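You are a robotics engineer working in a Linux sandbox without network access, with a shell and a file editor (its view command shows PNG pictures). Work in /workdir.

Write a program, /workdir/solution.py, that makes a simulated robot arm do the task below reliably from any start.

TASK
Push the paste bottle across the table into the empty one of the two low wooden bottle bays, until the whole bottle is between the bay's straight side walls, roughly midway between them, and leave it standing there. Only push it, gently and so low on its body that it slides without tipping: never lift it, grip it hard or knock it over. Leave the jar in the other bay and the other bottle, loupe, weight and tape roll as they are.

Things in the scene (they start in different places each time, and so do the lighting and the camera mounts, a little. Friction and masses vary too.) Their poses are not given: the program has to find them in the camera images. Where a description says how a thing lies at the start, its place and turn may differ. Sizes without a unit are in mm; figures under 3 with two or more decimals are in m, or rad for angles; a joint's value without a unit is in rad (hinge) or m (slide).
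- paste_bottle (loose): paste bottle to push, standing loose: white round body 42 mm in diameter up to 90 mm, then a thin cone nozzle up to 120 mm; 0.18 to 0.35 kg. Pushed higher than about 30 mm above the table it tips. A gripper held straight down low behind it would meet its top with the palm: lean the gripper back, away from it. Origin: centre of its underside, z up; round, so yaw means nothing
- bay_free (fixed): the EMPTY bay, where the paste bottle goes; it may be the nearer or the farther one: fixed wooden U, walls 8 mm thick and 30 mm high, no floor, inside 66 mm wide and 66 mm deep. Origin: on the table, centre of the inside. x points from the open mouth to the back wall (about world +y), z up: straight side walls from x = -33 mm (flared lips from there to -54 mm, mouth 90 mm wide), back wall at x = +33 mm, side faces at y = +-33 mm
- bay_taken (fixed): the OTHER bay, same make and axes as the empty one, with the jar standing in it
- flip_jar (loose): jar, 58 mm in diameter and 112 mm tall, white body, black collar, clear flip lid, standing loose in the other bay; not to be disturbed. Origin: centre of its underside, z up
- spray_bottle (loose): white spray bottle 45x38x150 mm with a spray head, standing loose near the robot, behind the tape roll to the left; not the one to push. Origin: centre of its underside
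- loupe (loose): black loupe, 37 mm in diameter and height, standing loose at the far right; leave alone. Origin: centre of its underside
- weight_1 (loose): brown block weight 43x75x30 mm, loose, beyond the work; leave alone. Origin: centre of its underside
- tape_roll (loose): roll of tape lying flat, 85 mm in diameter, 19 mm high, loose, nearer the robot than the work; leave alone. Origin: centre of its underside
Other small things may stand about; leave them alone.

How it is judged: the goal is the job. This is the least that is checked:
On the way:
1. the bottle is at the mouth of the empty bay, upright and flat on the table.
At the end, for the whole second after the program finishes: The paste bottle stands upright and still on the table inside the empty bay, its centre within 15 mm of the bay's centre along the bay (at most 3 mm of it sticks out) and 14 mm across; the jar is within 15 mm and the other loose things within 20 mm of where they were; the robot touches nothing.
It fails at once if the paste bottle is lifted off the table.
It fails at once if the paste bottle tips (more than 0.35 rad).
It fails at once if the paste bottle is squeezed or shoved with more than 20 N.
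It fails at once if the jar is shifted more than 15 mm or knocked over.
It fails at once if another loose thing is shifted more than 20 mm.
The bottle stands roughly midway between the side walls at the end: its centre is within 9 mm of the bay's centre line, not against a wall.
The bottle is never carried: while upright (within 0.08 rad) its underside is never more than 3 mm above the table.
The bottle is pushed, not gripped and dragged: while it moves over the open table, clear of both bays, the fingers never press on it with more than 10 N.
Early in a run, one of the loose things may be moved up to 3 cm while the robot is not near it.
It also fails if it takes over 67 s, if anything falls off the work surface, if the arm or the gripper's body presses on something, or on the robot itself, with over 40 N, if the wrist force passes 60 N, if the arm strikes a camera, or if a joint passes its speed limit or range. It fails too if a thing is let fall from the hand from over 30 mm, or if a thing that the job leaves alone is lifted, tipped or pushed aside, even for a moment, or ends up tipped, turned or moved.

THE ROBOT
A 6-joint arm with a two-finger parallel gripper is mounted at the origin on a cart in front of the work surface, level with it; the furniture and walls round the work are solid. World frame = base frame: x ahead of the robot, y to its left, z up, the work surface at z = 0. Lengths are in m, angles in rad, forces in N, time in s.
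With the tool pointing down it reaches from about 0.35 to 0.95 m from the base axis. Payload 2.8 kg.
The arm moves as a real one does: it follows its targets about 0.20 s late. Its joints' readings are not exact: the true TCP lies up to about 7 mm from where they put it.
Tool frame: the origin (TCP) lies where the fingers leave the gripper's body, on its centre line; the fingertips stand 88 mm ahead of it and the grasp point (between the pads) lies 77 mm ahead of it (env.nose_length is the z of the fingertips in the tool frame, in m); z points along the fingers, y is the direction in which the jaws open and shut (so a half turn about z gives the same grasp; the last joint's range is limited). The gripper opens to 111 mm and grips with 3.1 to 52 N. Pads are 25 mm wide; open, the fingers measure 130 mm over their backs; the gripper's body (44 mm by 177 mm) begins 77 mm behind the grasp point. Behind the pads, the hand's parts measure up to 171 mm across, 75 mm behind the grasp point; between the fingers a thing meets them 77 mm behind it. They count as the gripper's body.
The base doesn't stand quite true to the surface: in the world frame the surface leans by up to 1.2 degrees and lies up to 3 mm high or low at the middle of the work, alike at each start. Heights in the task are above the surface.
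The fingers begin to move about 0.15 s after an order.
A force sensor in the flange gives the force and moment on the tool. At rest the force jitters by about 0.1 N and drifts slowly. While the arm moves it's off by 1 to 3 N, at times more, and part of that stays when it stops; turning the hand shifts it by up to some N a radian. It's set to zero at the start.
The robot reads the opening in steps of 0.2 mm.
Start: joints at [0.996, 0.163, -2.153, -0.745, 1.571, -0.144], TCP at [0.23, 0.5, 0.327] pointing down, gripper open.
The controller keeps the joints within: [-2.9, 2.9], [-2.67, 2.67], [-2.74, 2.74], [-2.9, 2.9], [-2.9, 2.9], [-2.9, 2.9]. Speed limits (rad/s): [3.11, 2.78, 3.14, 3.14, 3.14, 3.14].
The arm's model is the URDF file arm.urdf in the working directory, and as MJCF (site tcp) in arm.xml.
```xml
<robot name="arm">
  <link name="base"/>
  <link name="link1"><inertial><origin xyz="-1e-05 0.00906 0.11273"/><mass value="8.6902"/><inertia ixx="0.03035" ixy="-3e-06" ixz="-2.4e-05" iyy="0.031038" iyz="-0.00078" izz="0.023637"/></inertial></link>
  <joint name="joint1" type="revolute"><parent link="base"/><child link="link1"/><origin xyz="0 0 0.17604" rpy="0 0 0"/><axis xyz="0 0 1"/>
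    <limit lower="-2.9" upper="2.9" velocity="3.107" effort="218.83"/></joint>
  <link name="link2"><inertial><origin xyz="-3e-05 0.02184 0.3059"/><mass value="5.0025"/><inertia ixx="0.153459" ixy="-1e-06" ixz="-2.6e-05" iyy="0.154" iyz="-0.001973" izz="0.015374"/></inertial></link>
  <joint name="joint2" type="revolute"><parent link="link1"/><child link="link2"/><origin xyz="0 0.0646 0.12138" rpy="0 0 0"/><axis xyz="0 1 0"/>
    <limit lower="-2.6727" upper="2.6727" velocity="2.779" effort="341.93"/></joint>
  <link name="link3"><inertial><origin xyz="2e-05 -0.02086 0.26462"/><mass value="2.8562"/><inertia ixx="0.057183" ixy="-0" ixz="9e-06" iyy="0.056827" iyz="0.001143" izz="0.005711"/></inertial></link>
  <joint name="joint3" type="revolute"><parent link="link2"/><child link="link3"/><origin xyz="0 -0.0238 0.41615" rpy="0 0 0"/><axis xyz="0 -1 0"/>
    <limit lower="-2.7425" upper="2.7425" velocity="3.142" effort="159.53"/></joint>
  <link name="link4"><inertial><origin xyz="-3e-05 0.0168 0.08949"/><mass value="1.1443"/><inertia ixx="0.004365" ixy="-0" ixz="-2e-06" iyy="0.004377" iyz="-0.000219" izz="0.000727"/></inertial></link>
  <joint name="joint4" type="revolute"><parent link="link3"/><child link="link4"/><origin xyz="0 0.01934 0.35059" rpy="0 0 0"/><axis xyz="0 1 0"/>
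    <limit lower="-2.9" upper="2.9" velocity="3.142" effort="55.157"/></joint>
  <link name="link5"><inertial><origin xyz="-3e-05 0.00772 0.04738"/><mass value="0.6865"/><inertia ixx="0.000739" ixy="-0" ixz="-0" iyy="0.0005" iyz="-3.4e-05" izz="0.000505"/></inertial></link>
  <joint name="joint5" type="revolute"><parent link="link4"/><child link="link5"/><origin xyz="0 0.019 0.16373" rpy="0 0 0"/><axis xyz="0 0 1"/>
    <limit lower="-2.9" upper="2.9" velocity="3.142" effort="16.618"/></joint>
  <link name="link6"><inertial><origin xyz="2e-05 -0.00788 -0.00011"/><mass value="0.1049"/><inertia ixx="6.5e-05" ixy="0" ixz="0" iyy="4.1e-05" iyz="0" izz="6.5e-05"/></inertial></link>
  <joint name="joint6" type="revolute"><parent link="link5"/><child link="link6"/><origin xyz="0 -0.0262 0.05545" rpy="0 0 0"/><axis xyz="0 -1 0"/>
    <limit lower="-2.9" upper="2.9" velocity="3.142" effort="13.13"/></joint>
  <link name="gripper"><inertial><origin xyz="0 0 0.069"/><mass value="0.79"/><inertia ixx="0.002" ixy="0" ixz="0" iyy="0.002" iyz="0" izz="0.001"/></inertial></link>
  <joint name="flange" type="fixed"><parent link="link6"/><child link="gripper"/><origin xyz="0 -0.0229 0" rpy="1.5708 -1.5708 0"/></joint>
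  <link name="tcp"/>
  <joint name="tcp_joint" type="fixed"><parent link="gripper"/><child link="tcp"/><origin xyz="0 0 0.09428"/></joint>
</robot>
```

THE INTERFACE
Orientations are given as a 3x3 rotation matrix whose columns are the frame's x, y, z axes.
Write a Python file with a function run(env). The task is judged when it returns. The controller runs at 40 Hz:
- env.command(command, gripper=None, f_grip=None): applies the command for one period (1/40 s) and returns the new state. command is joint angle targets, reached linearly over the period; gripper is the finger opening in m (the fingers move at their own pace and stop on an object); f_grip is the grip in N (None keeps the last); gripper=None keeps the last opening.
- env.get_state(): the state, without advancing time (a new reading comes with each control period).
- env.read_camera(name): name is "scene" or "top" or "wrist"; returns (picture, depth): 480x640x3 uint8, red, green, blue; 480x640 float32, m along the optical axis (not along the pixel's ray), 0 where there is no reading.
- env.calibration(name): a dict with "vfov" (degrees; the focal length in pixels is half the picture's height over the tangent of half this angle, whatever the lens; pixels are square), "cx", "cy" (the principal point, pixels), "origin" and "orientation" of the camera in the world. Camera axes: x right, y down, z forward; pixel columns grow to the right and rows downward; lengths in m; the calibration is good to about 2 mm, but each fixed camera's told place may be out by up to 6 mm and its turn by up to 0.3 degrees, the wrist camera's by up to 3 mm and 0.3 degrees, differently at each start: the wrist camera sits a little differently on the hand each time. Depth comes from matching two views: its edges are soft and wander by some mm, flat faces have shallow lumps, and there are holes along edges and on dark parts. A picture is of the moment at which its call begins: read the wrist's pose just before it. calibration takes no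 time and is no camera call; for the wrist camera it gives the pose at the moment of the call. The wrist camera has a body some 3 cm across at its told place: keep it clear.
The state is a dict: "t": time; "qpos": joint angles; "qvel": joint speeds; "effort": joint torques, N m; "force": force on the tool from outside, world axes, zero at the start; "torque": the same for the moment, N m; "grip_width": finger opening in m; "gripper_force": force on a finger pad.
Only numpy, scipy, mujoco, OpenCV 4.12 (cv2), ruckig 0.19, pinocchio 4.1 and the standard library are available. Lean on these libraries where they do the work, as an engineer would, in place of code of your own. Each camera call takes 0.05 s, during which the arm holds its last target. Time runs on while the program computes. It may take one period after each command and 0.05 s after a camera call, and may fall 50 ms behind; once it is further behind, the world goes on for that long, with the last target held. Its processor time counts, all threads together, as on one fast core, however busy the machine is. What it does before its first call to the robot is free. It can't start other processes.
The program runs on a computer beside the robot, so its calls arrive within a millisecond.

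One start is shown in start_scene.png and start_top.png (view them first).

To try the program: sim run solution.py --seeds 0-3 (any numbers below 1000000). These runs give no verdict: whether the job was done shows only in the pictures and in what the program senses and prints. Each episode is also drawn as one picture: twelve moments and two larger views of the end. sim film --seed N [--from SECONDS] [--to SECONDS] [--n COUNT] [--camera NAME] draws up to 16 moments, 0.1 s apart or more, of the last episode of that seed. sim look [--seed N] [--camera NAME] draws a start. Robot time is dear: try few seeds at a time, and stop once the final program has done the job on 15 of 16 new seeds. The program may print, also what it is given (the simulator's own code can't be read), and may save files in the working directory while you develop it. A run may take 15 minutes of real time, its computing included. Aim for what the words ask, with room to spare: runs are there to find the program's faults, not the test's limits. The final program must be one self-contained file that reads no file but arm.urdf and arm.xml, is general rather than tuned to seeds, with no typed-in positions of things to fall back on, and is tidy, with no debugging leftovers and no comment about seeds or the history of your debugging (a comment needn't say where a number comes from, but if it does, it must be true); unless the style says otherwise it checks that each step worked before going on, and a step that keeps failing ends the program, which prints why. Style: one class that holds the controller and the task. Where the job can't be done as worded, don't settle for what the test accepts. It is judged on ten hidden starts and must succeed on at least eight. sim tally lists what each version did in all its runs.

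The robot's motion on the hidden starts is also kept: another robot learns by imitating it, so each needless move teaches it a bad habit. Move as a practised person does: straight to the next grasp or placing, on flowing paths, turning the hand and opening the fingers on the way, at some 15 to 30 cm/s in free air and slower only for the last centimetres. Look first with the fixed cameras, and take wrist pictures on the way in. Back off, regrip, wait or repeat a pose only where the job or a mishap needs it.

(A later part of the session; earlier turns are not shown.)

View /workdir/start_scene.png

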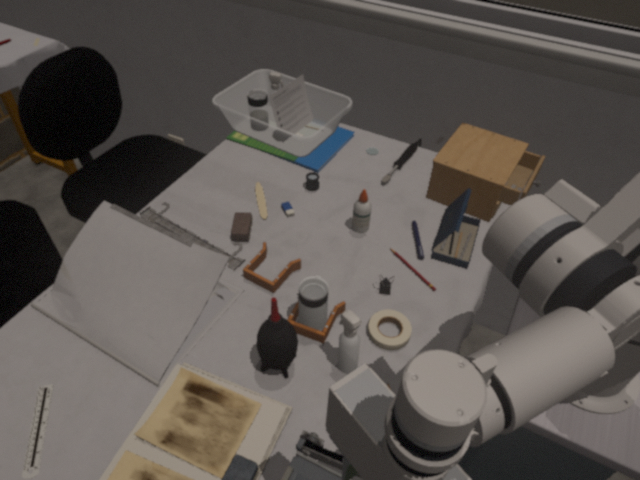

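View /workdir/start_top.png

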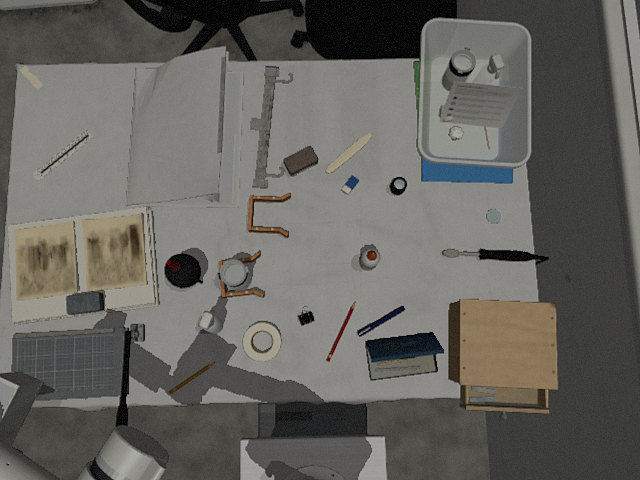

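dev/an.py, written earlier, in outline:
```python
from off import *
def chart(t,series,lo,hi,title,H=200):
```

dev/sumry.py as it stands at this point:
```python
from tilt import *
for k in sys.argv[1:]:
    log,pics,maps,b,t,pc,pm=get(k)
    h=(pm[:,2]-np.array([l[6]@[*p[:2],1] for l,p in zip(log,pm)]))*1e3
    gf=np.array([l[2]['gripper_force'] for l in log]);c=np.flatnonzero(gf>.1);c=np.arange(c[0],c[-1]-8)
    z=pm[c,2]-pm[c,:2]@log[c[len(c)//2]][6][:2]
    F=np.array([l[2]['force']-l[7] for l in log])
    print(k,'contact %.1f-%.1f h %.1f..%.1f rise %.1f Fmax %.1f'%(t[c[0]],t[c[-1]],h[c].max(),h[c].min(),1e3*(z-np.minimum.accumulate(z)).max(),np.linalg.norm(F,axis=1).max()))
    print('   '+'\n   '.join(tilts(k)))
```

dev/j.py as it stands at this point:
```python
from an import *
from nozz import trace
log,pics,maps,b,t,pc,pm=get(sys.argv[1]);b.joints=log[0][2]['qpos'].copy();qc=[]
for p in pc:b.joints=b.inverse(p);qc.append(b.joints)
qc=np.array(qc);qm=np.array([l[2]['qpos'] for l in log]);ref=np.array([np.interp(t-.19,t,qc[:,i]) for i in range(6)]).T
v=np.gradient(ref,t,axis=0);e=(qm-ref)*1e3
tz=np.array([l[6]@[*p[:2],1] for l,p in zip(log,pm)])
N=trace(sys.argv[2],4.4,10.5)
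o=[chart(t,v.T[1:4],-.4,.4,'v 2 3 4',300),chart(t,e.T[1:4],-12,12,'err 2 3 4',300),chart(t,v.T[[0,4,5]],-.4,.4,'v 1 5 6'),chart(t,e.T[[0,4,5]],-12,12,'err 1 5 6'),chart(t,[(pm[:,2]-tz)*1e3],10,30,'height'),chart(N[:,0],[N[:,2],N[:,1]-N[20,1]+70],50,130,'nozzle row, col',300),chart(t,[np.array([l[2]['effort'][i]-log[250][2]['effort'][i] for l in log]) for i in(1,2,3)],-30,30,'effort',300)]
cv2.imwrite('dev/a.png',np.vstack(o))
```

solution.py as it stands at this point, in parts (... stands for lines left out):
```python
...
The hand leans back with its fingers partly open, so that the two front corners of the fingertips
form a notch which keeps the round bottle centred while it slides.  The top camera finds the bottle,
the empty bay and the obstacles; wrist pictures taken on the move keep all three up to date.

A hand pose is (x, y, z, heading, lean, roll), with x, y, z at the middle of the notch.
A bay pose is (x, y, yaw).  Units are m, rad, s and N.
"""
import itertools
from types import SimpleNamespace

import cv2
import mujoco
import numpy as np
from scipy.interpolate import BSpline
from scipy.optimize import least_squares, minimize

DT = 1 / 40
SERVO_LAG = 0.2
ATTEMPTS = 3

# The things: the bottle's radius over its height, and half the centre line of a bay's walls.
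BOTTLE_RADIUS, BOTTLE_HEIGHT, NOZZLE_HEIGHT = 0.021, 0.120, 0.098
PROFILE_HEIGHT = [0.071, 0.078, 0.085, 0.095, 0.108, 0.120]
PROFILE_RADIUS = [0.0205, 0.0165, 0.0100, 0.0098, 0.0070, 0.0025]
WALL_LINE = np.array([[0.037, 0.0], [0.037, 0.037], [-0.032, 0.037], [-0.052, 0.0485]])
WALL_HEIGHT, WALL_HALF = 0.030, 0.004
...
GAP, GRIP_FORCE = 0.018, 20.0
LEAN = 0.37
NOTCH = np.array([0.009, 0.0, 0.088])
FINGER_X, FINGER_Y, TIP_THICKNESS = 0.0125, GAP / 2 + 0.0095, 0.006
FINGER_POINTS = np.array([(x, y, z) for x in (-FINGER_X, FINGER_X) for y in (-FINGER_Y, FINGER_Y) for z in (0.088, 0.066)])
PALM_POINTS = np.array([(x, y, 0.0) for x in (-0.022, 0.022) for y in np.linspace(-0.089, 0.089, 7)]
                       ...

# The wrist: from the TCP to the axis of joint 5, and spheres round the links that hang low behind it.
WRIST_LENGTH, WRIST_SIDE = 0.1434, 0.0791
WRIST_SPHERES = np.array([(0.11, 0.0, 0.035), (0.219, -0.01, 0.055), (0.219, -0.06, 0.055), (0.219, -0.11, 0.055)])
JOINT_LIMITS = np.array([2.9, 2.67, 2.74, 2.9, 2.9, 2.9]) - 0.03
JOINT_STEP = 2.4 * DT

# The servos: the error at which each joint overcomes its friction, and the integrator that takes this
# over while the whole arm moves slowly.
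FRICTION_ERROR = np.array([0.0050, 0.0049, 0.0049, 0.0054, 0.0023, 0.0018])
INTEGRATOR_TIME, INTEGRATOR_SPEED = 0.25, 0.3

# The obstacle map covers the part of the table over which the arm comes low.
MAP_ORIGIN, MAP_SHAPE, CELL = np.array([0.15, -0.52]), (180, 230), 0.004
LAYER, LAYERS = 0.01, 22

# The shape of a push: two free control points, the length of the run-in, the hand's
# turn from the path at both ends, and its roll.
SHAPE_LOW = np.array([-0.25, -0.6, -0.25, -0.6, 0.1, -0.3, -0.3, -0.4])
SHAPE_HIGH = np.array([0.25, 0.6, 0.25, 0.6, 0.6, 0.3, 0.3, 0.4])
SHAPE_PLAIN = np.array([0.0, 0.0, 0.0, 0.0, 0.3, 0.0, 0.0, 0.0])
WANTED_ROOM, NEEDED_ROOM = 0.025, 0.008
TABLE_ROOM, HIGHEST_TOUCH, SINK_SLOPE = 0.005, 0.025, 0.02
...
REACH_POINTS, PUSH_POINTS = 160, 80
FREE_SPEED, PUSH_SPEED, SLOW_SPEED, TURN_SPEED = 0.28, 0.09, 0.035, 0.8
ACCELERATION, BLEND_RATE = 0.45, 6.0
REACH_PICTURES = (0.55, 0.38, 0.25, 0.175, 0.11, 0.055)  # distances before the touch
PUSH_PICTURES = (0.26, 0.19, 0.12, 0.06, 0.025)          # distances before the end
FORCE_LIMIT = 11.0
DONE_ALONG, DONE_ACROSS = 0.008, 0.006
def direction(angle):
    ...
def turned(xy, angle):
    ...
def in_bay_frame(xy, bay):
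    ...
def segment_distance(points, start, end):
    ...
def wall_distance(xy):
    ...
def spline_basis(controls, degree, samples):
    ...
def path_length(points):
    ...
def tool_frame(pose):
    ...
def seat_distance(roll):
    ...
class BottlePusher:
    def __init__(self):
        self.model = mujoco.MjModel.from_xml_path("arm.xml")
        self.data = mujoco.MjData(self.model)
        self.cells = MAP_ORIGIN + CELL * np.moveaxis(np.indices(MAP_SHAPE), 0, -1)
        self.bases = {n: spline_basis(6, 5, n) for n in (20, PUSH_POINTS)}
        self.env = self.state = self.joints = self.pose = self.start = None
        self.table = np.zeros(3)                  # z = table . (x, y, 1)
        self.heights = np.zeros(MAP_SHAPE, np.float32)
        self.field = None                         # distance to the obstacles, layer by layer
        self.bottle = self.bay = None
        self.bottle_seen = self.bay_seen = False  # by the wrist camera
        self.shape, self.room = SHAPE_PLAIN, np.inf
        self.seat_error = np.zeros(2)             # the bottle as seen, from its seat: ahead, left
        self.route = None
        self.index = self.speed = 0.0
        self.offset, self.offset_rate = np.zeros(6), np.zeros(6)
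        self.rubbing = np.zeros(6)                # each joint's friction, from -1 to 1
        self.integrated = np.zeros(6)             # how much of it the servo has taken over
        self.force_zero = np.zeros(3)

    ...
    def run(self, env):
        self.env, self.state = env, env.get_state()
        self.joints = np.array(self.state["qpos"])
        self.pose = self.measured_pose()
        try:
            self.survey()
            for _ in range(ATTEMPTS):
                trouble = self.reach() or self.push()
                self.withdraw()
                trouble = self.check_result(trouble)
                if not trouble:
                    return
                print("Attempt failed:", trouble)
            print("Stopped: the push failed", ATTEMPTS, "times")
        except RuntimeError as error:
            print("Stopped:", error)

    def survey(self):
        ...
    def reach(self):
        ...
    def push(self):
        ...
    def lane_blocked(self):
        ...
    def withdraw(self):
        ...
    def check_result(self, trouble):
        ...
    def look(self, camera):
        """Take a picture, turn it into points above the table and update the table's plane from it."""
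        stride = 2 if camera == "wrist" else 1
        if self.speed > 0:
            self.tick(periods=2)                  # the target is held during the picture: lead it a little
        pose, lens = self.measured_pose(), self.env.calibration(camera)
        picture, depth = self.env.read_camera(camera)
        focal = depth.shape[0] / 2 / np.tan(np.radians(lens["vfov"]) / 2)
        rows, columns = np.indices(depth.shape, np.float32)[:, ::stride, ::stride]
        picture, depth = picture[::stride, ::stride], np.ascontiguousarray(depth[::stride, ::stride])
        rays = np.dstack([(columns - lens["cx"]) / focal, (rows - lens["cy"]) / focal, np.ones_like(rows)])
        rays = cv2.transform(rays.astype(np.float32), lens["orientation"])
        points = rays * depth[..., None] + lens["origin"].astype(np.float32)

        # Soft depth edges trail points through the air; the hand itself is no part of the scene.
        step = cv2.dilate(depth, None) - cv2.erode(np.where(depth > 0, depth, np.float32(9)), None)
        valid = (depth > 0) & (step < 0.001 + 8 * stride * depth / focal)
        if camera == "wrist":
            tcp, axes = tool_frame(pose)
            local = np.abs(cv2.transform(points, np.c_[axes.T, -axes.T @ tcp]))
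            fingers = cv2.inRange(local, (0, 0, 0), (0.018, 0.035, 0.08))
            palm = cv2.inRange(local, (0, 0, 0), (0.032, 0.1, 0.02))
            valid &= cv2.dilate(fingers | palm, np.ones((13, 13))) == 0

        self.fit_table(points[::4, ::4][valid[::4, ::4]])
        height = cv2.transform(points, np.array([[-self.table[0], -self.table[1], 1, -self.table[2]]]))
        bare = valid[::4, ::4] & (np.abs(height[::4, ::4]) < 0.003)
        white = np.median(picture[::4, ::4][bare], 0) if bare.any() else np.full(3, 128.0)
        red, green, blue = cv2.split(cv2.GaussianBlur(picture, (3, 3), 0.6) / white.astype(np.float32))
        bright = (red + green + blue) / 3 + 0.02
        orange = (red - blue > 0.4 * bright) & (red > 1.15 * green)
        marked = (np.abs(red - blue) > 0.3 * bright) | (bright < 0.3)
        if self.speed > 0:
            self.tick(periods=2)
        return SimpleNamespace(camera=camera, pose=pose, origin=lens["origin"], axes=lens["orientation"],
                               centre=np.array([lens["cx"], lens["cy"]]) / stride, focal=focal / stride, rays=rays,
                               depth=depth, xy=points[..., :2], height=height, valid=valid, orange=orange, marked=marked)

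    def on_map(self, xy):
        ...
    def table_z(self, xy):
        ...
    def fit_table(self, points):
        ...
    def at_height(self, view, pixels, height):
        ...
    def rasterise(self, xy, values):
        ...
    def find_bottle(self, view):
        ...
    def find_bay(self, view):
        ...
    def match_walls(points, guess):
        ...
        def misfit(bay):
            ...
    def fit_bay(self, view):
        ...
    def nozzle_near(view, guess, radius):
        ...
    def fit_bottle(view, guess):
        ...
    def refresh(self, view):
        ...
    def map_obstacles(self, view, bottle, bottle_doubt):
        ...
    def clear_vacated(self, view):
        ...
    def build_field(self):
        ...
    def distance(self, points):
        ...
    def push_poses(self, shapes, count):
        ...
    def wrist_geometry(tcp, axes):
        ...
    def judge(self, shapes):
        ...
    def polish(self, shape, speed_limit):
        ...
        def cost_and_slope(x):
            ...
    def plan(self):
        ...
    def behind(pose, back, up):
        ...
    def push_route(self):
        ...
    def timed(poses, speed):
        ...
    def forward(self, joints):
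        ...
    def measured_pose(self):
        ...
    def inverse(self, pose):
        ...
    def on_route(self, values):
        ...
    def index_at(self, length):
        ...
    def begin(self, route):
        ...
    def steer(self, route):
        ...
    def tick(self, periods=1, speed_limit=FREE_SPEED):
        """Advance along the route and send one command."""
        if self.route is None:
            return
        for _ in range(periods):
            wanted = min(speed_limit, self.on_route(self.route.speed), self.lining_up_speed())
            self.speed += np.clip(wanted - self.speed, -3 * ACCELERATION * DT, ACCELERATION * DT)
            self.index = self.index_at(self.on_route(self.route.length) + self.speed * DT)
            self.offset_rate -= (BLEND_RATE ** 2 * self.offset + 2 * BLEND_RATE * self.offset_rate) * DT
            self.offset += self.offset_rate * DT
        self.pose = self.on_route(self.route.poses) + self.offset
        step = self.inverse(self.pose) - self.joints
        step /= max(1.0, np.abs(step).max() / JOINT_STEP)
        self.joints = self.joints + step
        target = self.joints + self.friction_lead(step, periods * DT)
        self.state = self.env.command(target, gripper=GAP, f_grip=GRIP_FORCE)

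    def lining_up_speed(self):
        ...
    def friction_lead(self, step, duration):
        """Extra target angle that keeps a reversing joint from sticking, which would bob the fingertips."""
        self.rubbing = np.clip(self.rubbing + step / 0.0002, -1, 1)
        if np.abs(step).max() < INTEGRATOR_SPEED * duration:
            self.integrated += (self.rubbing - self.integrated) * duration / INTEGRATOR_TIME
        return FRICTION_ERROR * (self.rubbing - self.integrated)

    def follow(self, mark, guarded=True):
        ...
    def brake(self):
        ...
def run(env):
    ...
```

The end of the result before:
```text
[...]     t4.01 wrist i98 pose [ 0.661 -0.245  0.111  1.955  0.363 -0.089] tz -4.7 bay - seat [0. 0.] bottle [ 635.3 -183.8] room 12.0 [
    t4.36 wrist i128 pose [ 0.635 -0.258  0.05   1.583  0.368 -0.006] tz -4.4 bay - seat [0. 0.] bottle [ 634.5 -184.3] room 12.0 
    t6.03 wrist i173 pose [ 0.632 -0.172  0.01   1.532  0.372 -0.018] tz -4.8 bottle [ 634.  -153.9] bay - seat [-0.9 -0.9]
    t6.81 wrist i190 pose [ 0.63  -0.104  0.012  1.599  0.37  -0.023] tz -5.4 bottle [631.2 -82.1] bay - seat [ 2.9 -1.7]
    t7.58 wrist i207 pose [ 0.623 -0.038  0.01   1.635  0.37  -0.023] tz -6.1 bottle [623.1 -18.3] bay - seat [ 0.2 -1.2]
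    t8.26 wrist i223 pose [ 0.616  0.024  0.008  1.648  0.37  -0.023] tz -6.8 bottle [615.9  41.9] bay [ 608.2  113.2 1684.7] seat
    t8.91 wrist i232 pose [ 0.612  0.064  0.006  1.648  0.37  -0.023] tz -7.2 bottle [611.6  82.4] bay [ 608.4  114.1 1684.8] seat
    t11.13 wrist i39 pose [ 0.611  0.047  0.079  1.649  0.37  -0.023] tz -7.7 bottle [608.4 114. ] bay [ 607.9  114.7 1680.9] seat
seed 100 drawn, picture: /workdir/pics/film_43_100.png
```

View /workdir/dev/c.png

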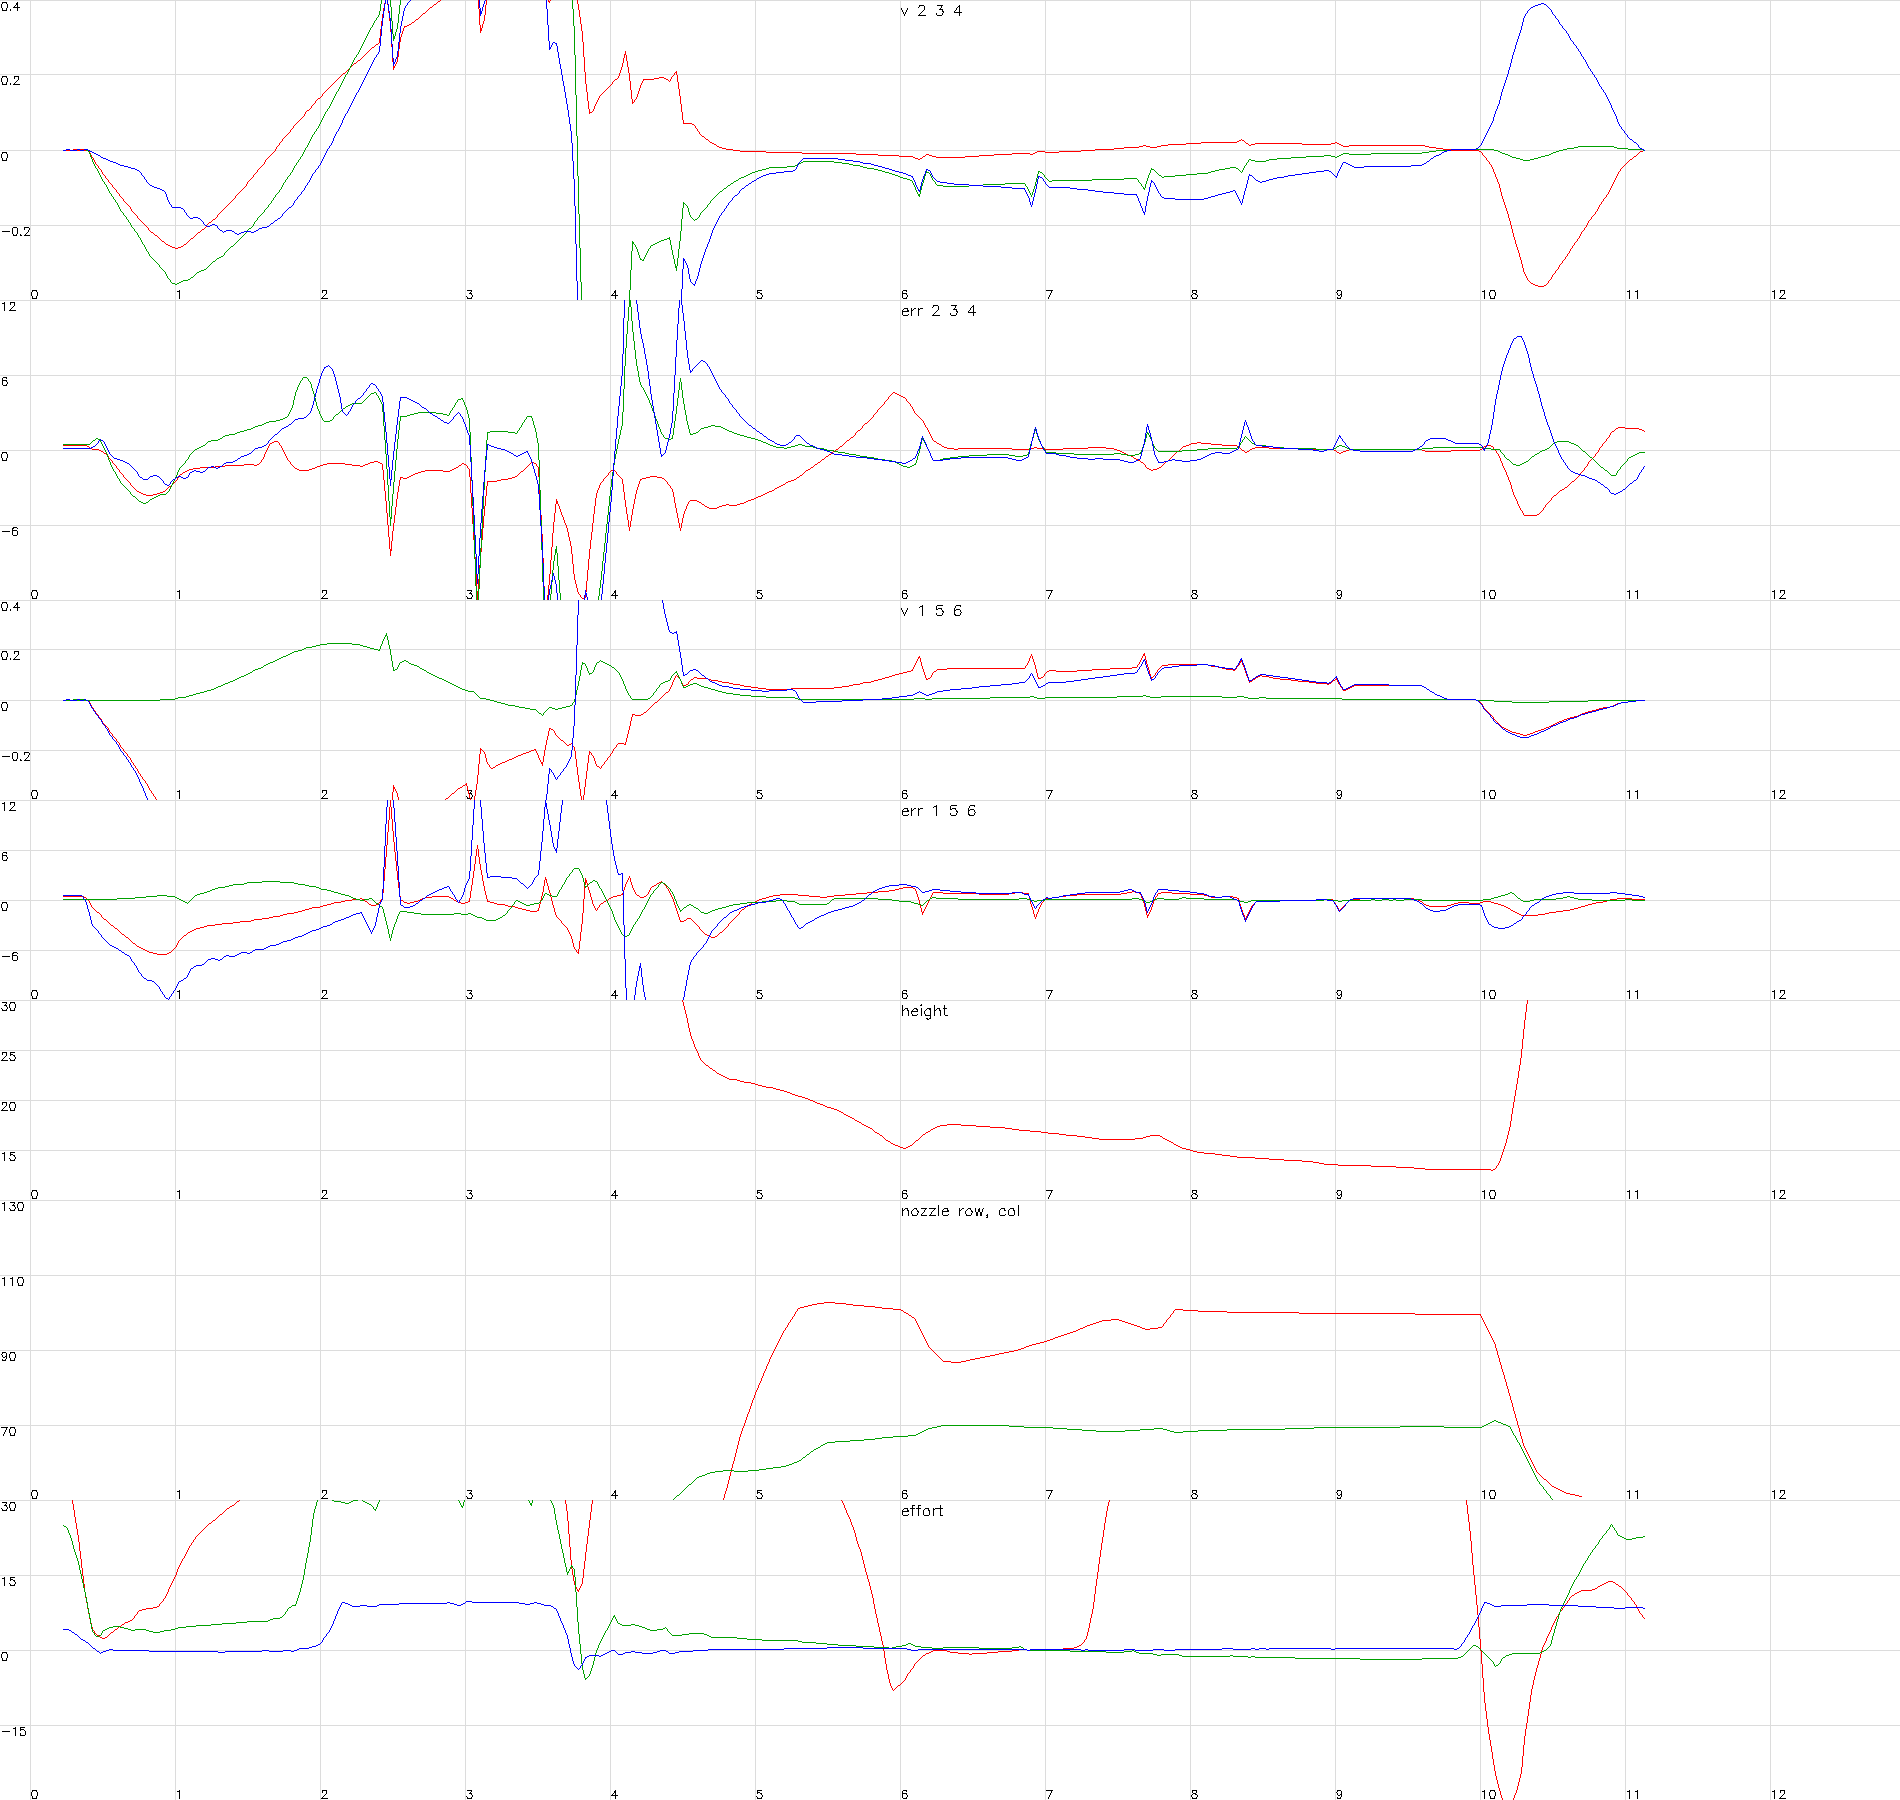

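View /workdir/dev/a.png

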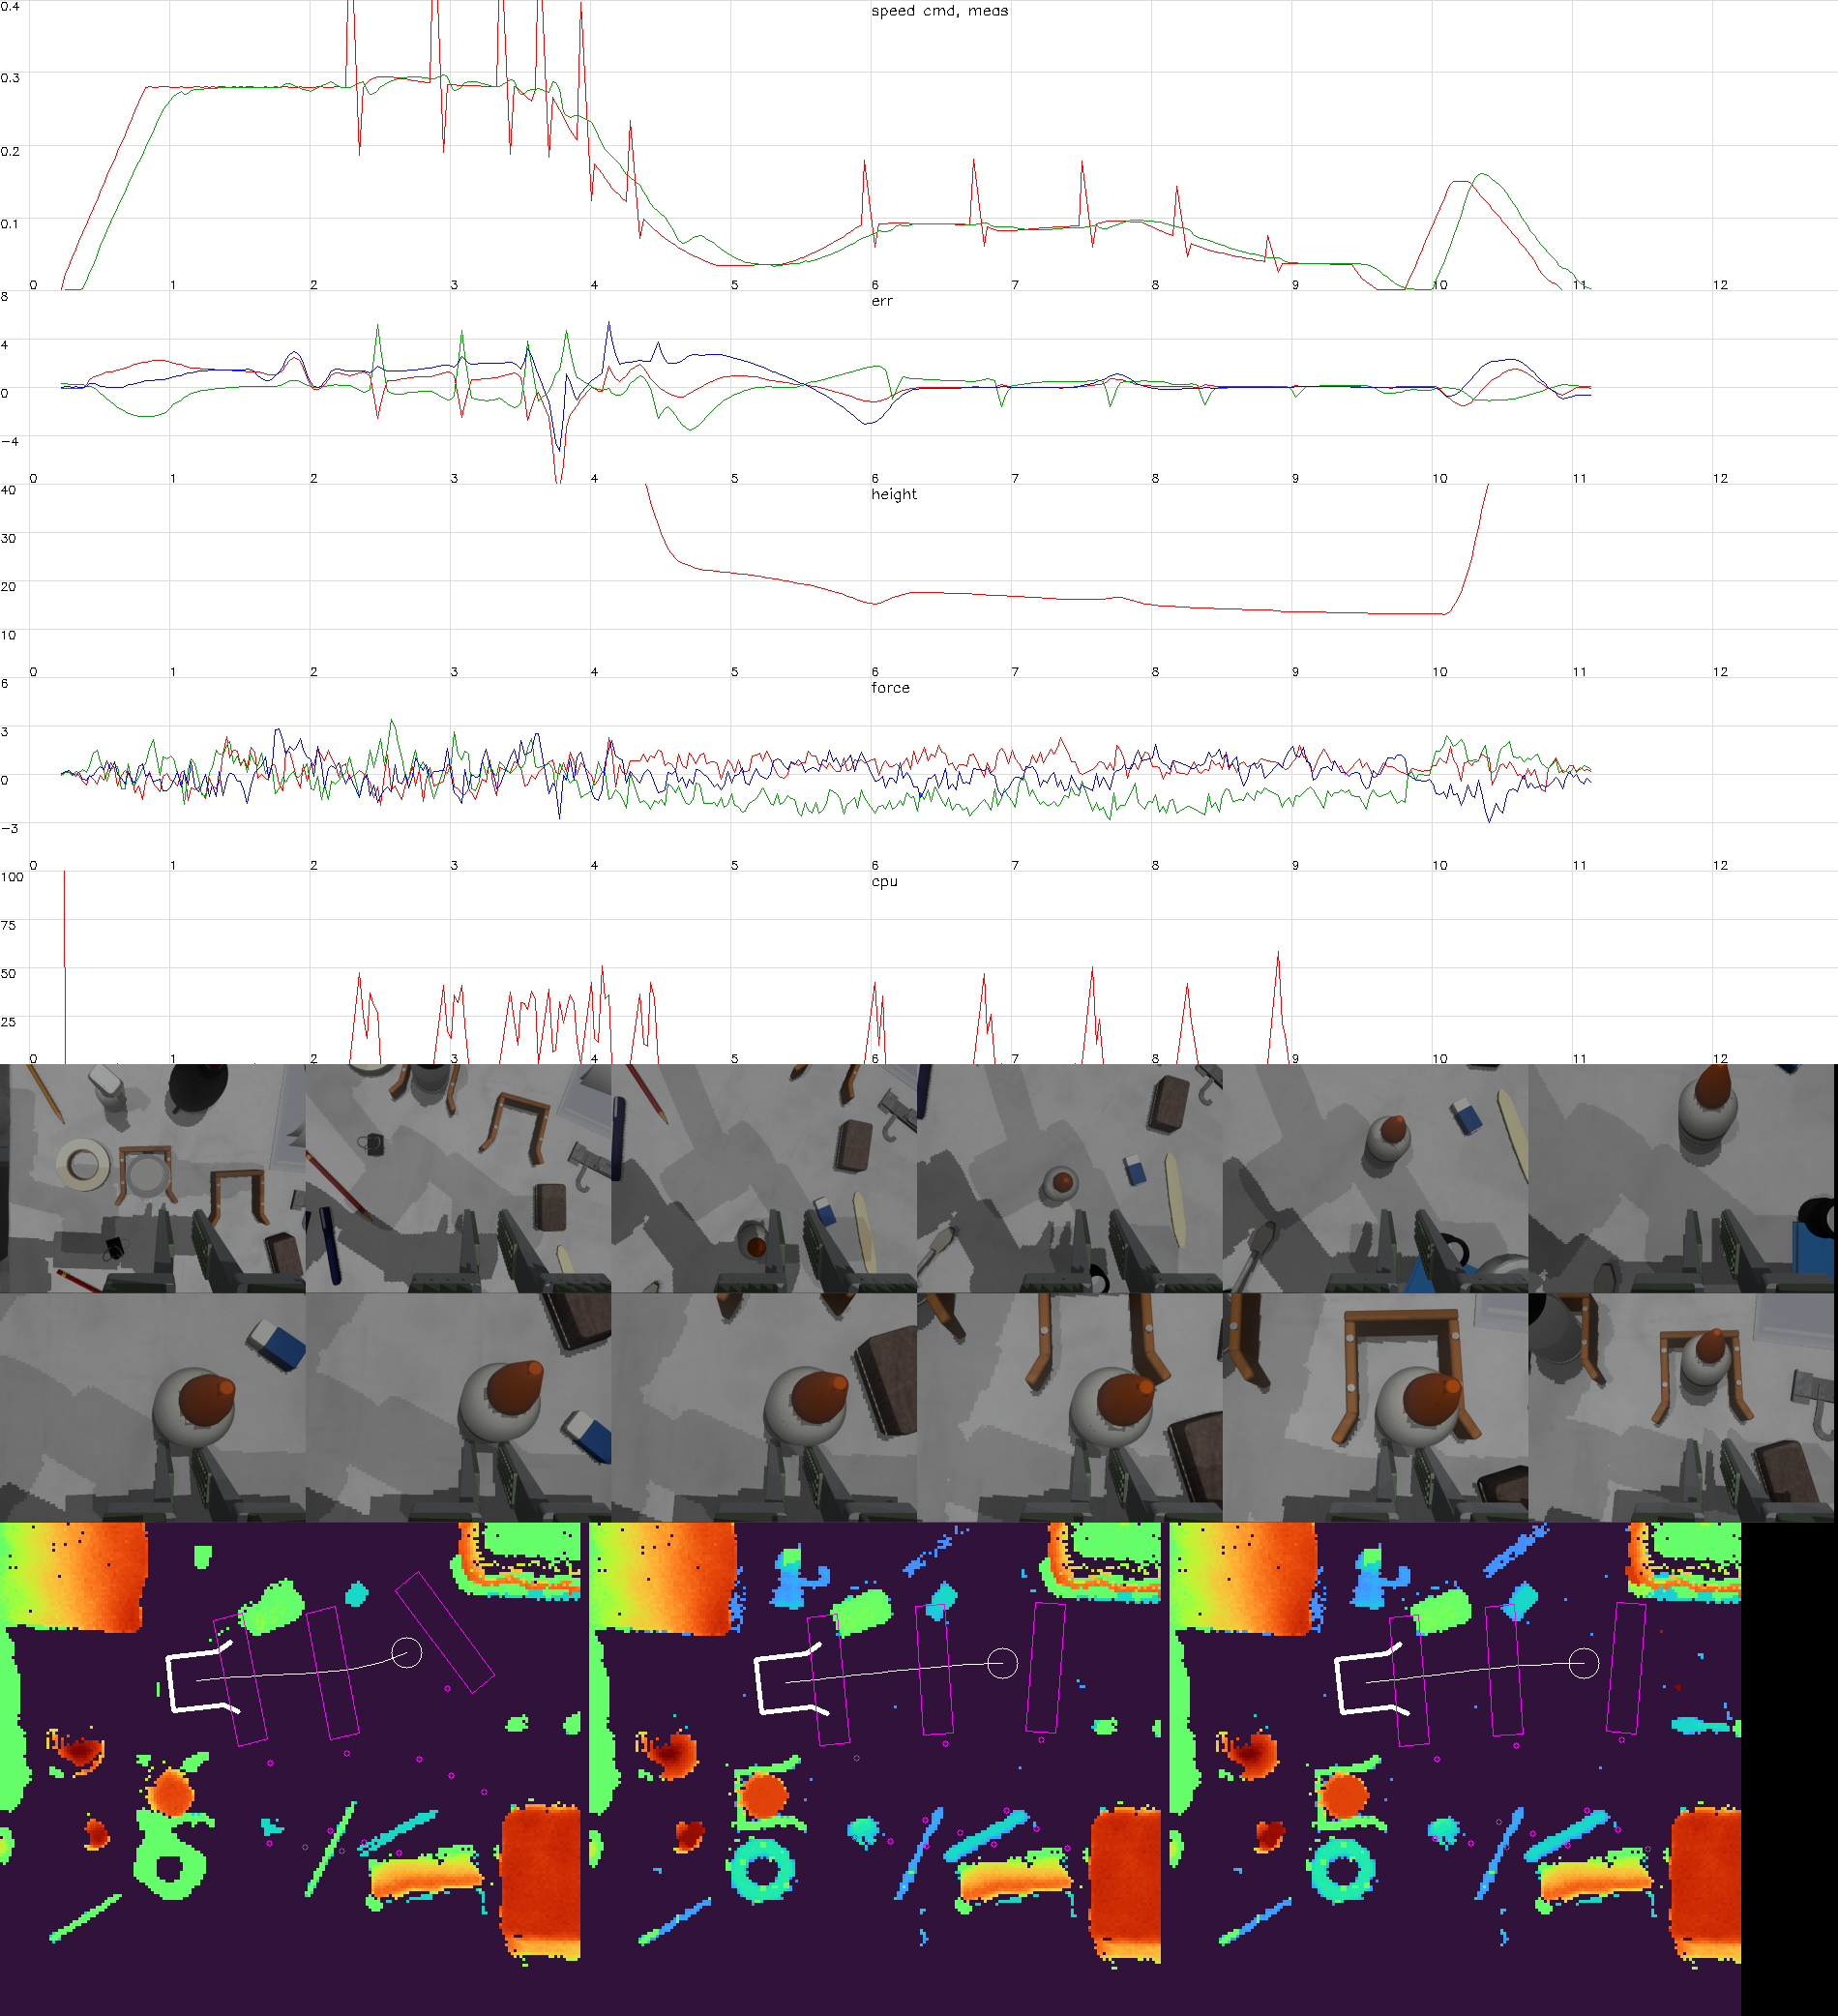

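```bash
cd /workdir; cat > dev/gh.py <<'E'
from an import *
import glob
for f in glob.glob('dev/r_*.pkl'):
    log,pics,maps=pickle.load(open(f,'rb'));b=S.BottlePusher()
    for i,(nm,st,c,im,d) in enumerate(pics[1:]):
        b.env=Env({'state':st,nm:(c,im,d)});v=b.look(nm);tcp,ax=S.tool_frame(v.pose)
        P=v.rays*v.depth[...,None]+v.origin;L=(P-tcp)@ax
        m=v.valid&(L[...,2]<.075)&(L[...,0]<.012)&(v.height>.005)
        if m.sum():r,cc=np.nonzero(m);print(f[6:13],i,m.sum(),'rows',r.min(),r.max(),'cols',cc.min(),cc.max(),'local',np.median(L[m],0).round(3),'h %.3f'%np.median(v.height[m]))
E
python dev/gh.py
```

```text
3166320 8 50 rows 158 166 cols 122 130 local [ 0.01  -0.041  0.071] h 0.030
3376459 6 30 rows 197 201 cols 47 78 local [-0.02  -0.085  0.075] h 0.019
3376459 7 1390 rows 192 232 cols 0 319 local [-0.027 -0.115  0.071] h 0.019
3376459 8 136 rows 157 232 cols 54 256 local [0.005 0.039 0.071] h 0.028
3079161 6 1 rows 224 224 cols 1 1 local [-0.04  -0.132  0.074] h 0.005
3079161 7 679 rows 158 211 cols 6 316 local [-0.005 -0.093  0.072] h 0.020
3362960 7 193 rows 193 214 cols 308 319 local [-0.022  0.087  0.072] h 0.025
3385165 7 530 rows 187 224 cols 16 319 local [-0.026 -0.101  0.069] h 0.017
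3385165 8 1279 rows 177 224 cols 37 78 local [-0.02  -0.085  0.069] h 0.019
3425672 9 308 rows 158 222 cols 33 254 local [-0.024 -0.084  0.071] h 0.017
3126668 7 419 rows 156 207 cols 307 319 local [-0.001  0.083  0.072] h 0.026
3126668 8 379 rows 156 208 cols 57 319 local [-0.014  0.073  0.07 ] h 0.027
3366041 8 2154 rows 157 221 cols 0 89 local [ 0.003 -0.08   0.051] h 0.076
3366041 9 3831 rows 191 239 cols 0 100 local [-0.015 -0.084  0.052] h 0.072
3366041 10 1 rows 239 239 cols 55 55 local [-0.054 -0.095  0.075] h 0.112
3052260 9 42 rows 157 166 cols 249 254 local [0.009 0.04  0.073] h 0.029
3224397 0 1 rows 239 239 cols 16 16 local [-0.008 -0.088  0.023] h 0.291
3224397 2 2 rows 239 239 cols 5 93 local [-0.012 -0.073  0.028] h 0.235
3224397 3 13 rows 239 239 cols 2 88 local [-0.012 -0.089  0.028] h 0.210
3224397 4 13 rows 239 239 cols 36 191 local [-0.013 -0.079  0.029] h 0.154
3224397 9 1803 rows 156 238 cols 22 319 local [-0.005  0.074  0.069] h 0.029
3224397 10 946 rows 185 216 cols 273 319 local [-0.016  0.073  0.064] h 0.029
3224397 11 2 rows 239 239 cols 80 81 local [-0.01  -0.058  0.025] h 0.137
```

```bash
cd /workdir; python - <<'E'
s=open('solution.py').read()
def rep(a,b):
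    global s
    assert s.count(a)==1,a
    s=s.replace(a,b)
rep('''            valid &= cv2.dilate(fingers''','''            palm[-1] = 255                        # it lies along the picture's lower edge
            valid &= cv2.dilate(fingers''')
rep('''# The servos: the error at which each joint overcomes its friction, and the integrator that takes this
# over while the whole arm moves slowly.
''','''# The servos: the error at which each joint overcomes its friction, the integrator that takes this over
# while the whole arm moves slowly, and the smoothing of the targets as a weighted set of delays.
''')
rep('''INTEGRATOR_TIME, INTEGRATOR_SPEED = 0.25, 0.3
''','''INTEGRATOR_TIME, INTEGRATOR_SPEED = 0.25, 0.3
SERVO_DELAYS = 0.028 + 0.08 * gamma.ppf((np.arange(24) + 0.5) / 24, 2)
''')
s=s.replace("and the smoothing of the targets as a weighted set of delays.","and the delays over which they average their targets.")
rep("from scipy.optimize import least_squares, minimize\n","from scipy.optimize import least_squares, minimize\nfrom scipy.stats import gamma\n")
rep("import itertools\n","import itertools\nfrom collections import deque\n")
rep('''        self.state = self.env.command(target, gripper=GAP, f_grip=GRIP_FORCE)
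''','''        self.state = self.env.command(target, gripper=GAP, f_grip=GRIP_FORCE)
        self.history.extend([np.r_[self.state["t"] - 0.999 * DT, self.joints - step], np.r_[self.state["t"], self.joints]])
''')
rep('''        return FRICTION_ERROR * (self.rubbing - self.integrated)
''','''        else:
            # The servos' integrators rest: work off the lag here, so that none is left at the touch.
            self.integrated -= self.tracking_error() / FRICTION_ERROR * duration / (3 * INTEGRATOR_TIME)
        return FRICTION_ERROR * (self.rubbing - self.integrated)

    def tracking_error(self):
        times, *targets = np.array(self.history).T
        expected = [np.interp(self.state["t"] - SERVO_DELAYS, times, joint).mean() for joint in targets]
        return np.clip(expected - self.state["qpos"], -0.01, 0.01)
''')
rep('''        self.force_zero = np.zeros(3)
''','''        self.history = deque(maxlen=60)           # recent (time, joint targets)
        self.force_zero = np.zeros(3)
''')
rep('''        self.pose = self.measured_pose()
        try''','''        self.pose = self.measured_pose()
        self.history.append(np.r_[self.state["t"], self.joints])
        try''')
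open('solution.py','w').write(s)
E
python -c "
import solution as S;print(S.SERVO_DELAYS.mean(),S.SERVO_DELAYS.max())"
sim run dev/dbg.py --seeds 103 > dev/o.txt; sim run dev/dbg.py --seeds 13 >> dev/o.txt;sim run dev/dbg.py --seeds 1 >> dev/o.txt; grep -E "seed|peaks|Done|Stop|Att|ID" dev/o.txt; python dev/sumry.py $(grep ID dev/o.txt | awk '{print $2}');  python dev/j.py 3224397 103
```

View /workdir/dev/a.png

```text
0.18675199421121227 0.4908858807819645
seed 103: ran (12.48 s, 0.16 s of it while the program computed)
  peaks (forces smoothed over 0.04 s; joint_speed as a share of its limit): {'wrist_N': 2.27, 'joint_speed': 0.37}
    Done: the bottle stands -0.8 mm along and -0.5 mm across the bay
    ID 3224397
seed 103 drawn, picture: /workdir/pics/film_44_103.png
seed 13: ran (12.16 s, 0.08 s of it while the program computed)
  peaks (forces smoothed over 0.04 s; joint_speed as a share of its limit): {'wrist_N': 1.56, 'joint_speed': 0.29}
    Done: the bottle stands -2.1 mm along and +1.8 mm across the bay
    ID 3366041
seed 13 drawn, picture: /workdir/pics/film_45_13.png
seed 1: ran (12.81 s, 0.08 s of it while the program computed)
  peaks (forces smoothed over 0.04 s; joint_speed as a share of its limit): {'wrist_N': 1.67, 'joint_speed': 0.29}
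    Done: the bottle stands +0.0 mm along and +0.3 mm across the bay
    ID 3362960
seed 1 drawn, picture: /workdir/pics/film_46_1.png
3224397 contact 5.3-9.8 h 18.7..13.0 rise 1.5 Fmax 3.9
   t4.28 base [53.2 -0.5] tilt [0.005 0.008] gw 17.9 gf 0.0 res 0.55
   t5.93 base [-5.   0.5] tilt [ 0.083 -0.028] gw 17.9 gf 0.3 res 0.60
   t6.71 base [-3.5  0.8] tilt [ 0.026 -0.026] gw 17.9 gf 0.3 res 0.56
   t7.51 base [-3.1  0.8] tilt [ 0.021 -0.025] gw 17.9 gf 0.3 res 0.52
   t8.18 base [-2.7  0.7] tilt [ 0.015 -0.024] gw 17.9 gf 0.4 res 0.54
   t8.83 base [-2.9  0.8] tilt [ 0.019 -0.026] gw 17.9 gf 0.4 res 0.51
   t11.13 base [46.7 -3. ] tilt [0.013 0.   ] gw 17.9 gf 0.0 res 0.49
3366041 contact 4.8-9.5 h 22.5..16.6 rise 1.6 Fmax 4.7
   t3.81 base [46.3 -0.9] tilt [0.007 0.003] gw 17.9 gf 0.0 res 0.46
   t5.61 base [-3.9 -1.4] tilt [ 0.098 -0.075] gw 17.9 gf 0.5 res 0.54
   t6.38 base [-4.8 -1. ] tilt [ 0.129 -0.099] gw 17.9 gf 0.5 res 0.51
   t7.16 base [-3.1 -2.4] tilt [ 0.08  -0.057] gw 17.9 gf 0.7 res 0.52
   t7.86 base [-0.8 -3.3] tilt [ 0.018 -0.007] gw 17.9 gf 0.4 res 0.49
   t8.51 base [-2.  -2.6] tilt [ 0.048 -0.033] gw 17.9 gf 0.5 res 0.47
   t10.81 base [43.8 23.6] tilt [ 0.026 -0.005] gw 17.9 gf 0.0 res 0.53
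3362960 contact 5.2-10.1 h 22.7..15.7 rise 0.9 Fmax 4.1
   t4.23 base [ 48.5 -10.6] tilt [ 0.008 -0.002] gw 17.9 gf 0.0 res 0.49
   t6.26 base [-1.5  3.7] tilt [ 0.002 -0.009] gw 17.9 gf 0.6 res 0.47
   t7.03 base [-1.5  3.5] tilt [ 0.001 -0.007] gw 17.9 gf 0.6 res 0.51
   t7.81 base [-1.4  3.4] tilt [-0.001 -0.007] gw 17.9 gf 0.6 res 0.48
   t8.51 base [-1.   3.7] tilt [-0.004 -0.012] gw 17.9 gf 0.6 res 0.48
   t9.13 base [-1.3  3.5] tilt [ 0.001 -0.01 ] gw 17.9 gf 0.6 res 0.45
   t11.46 base [ 46.1 -14.4] tilt [ 0.007 -0.007] gw 17.9 gf 0.0 res 0.54
```

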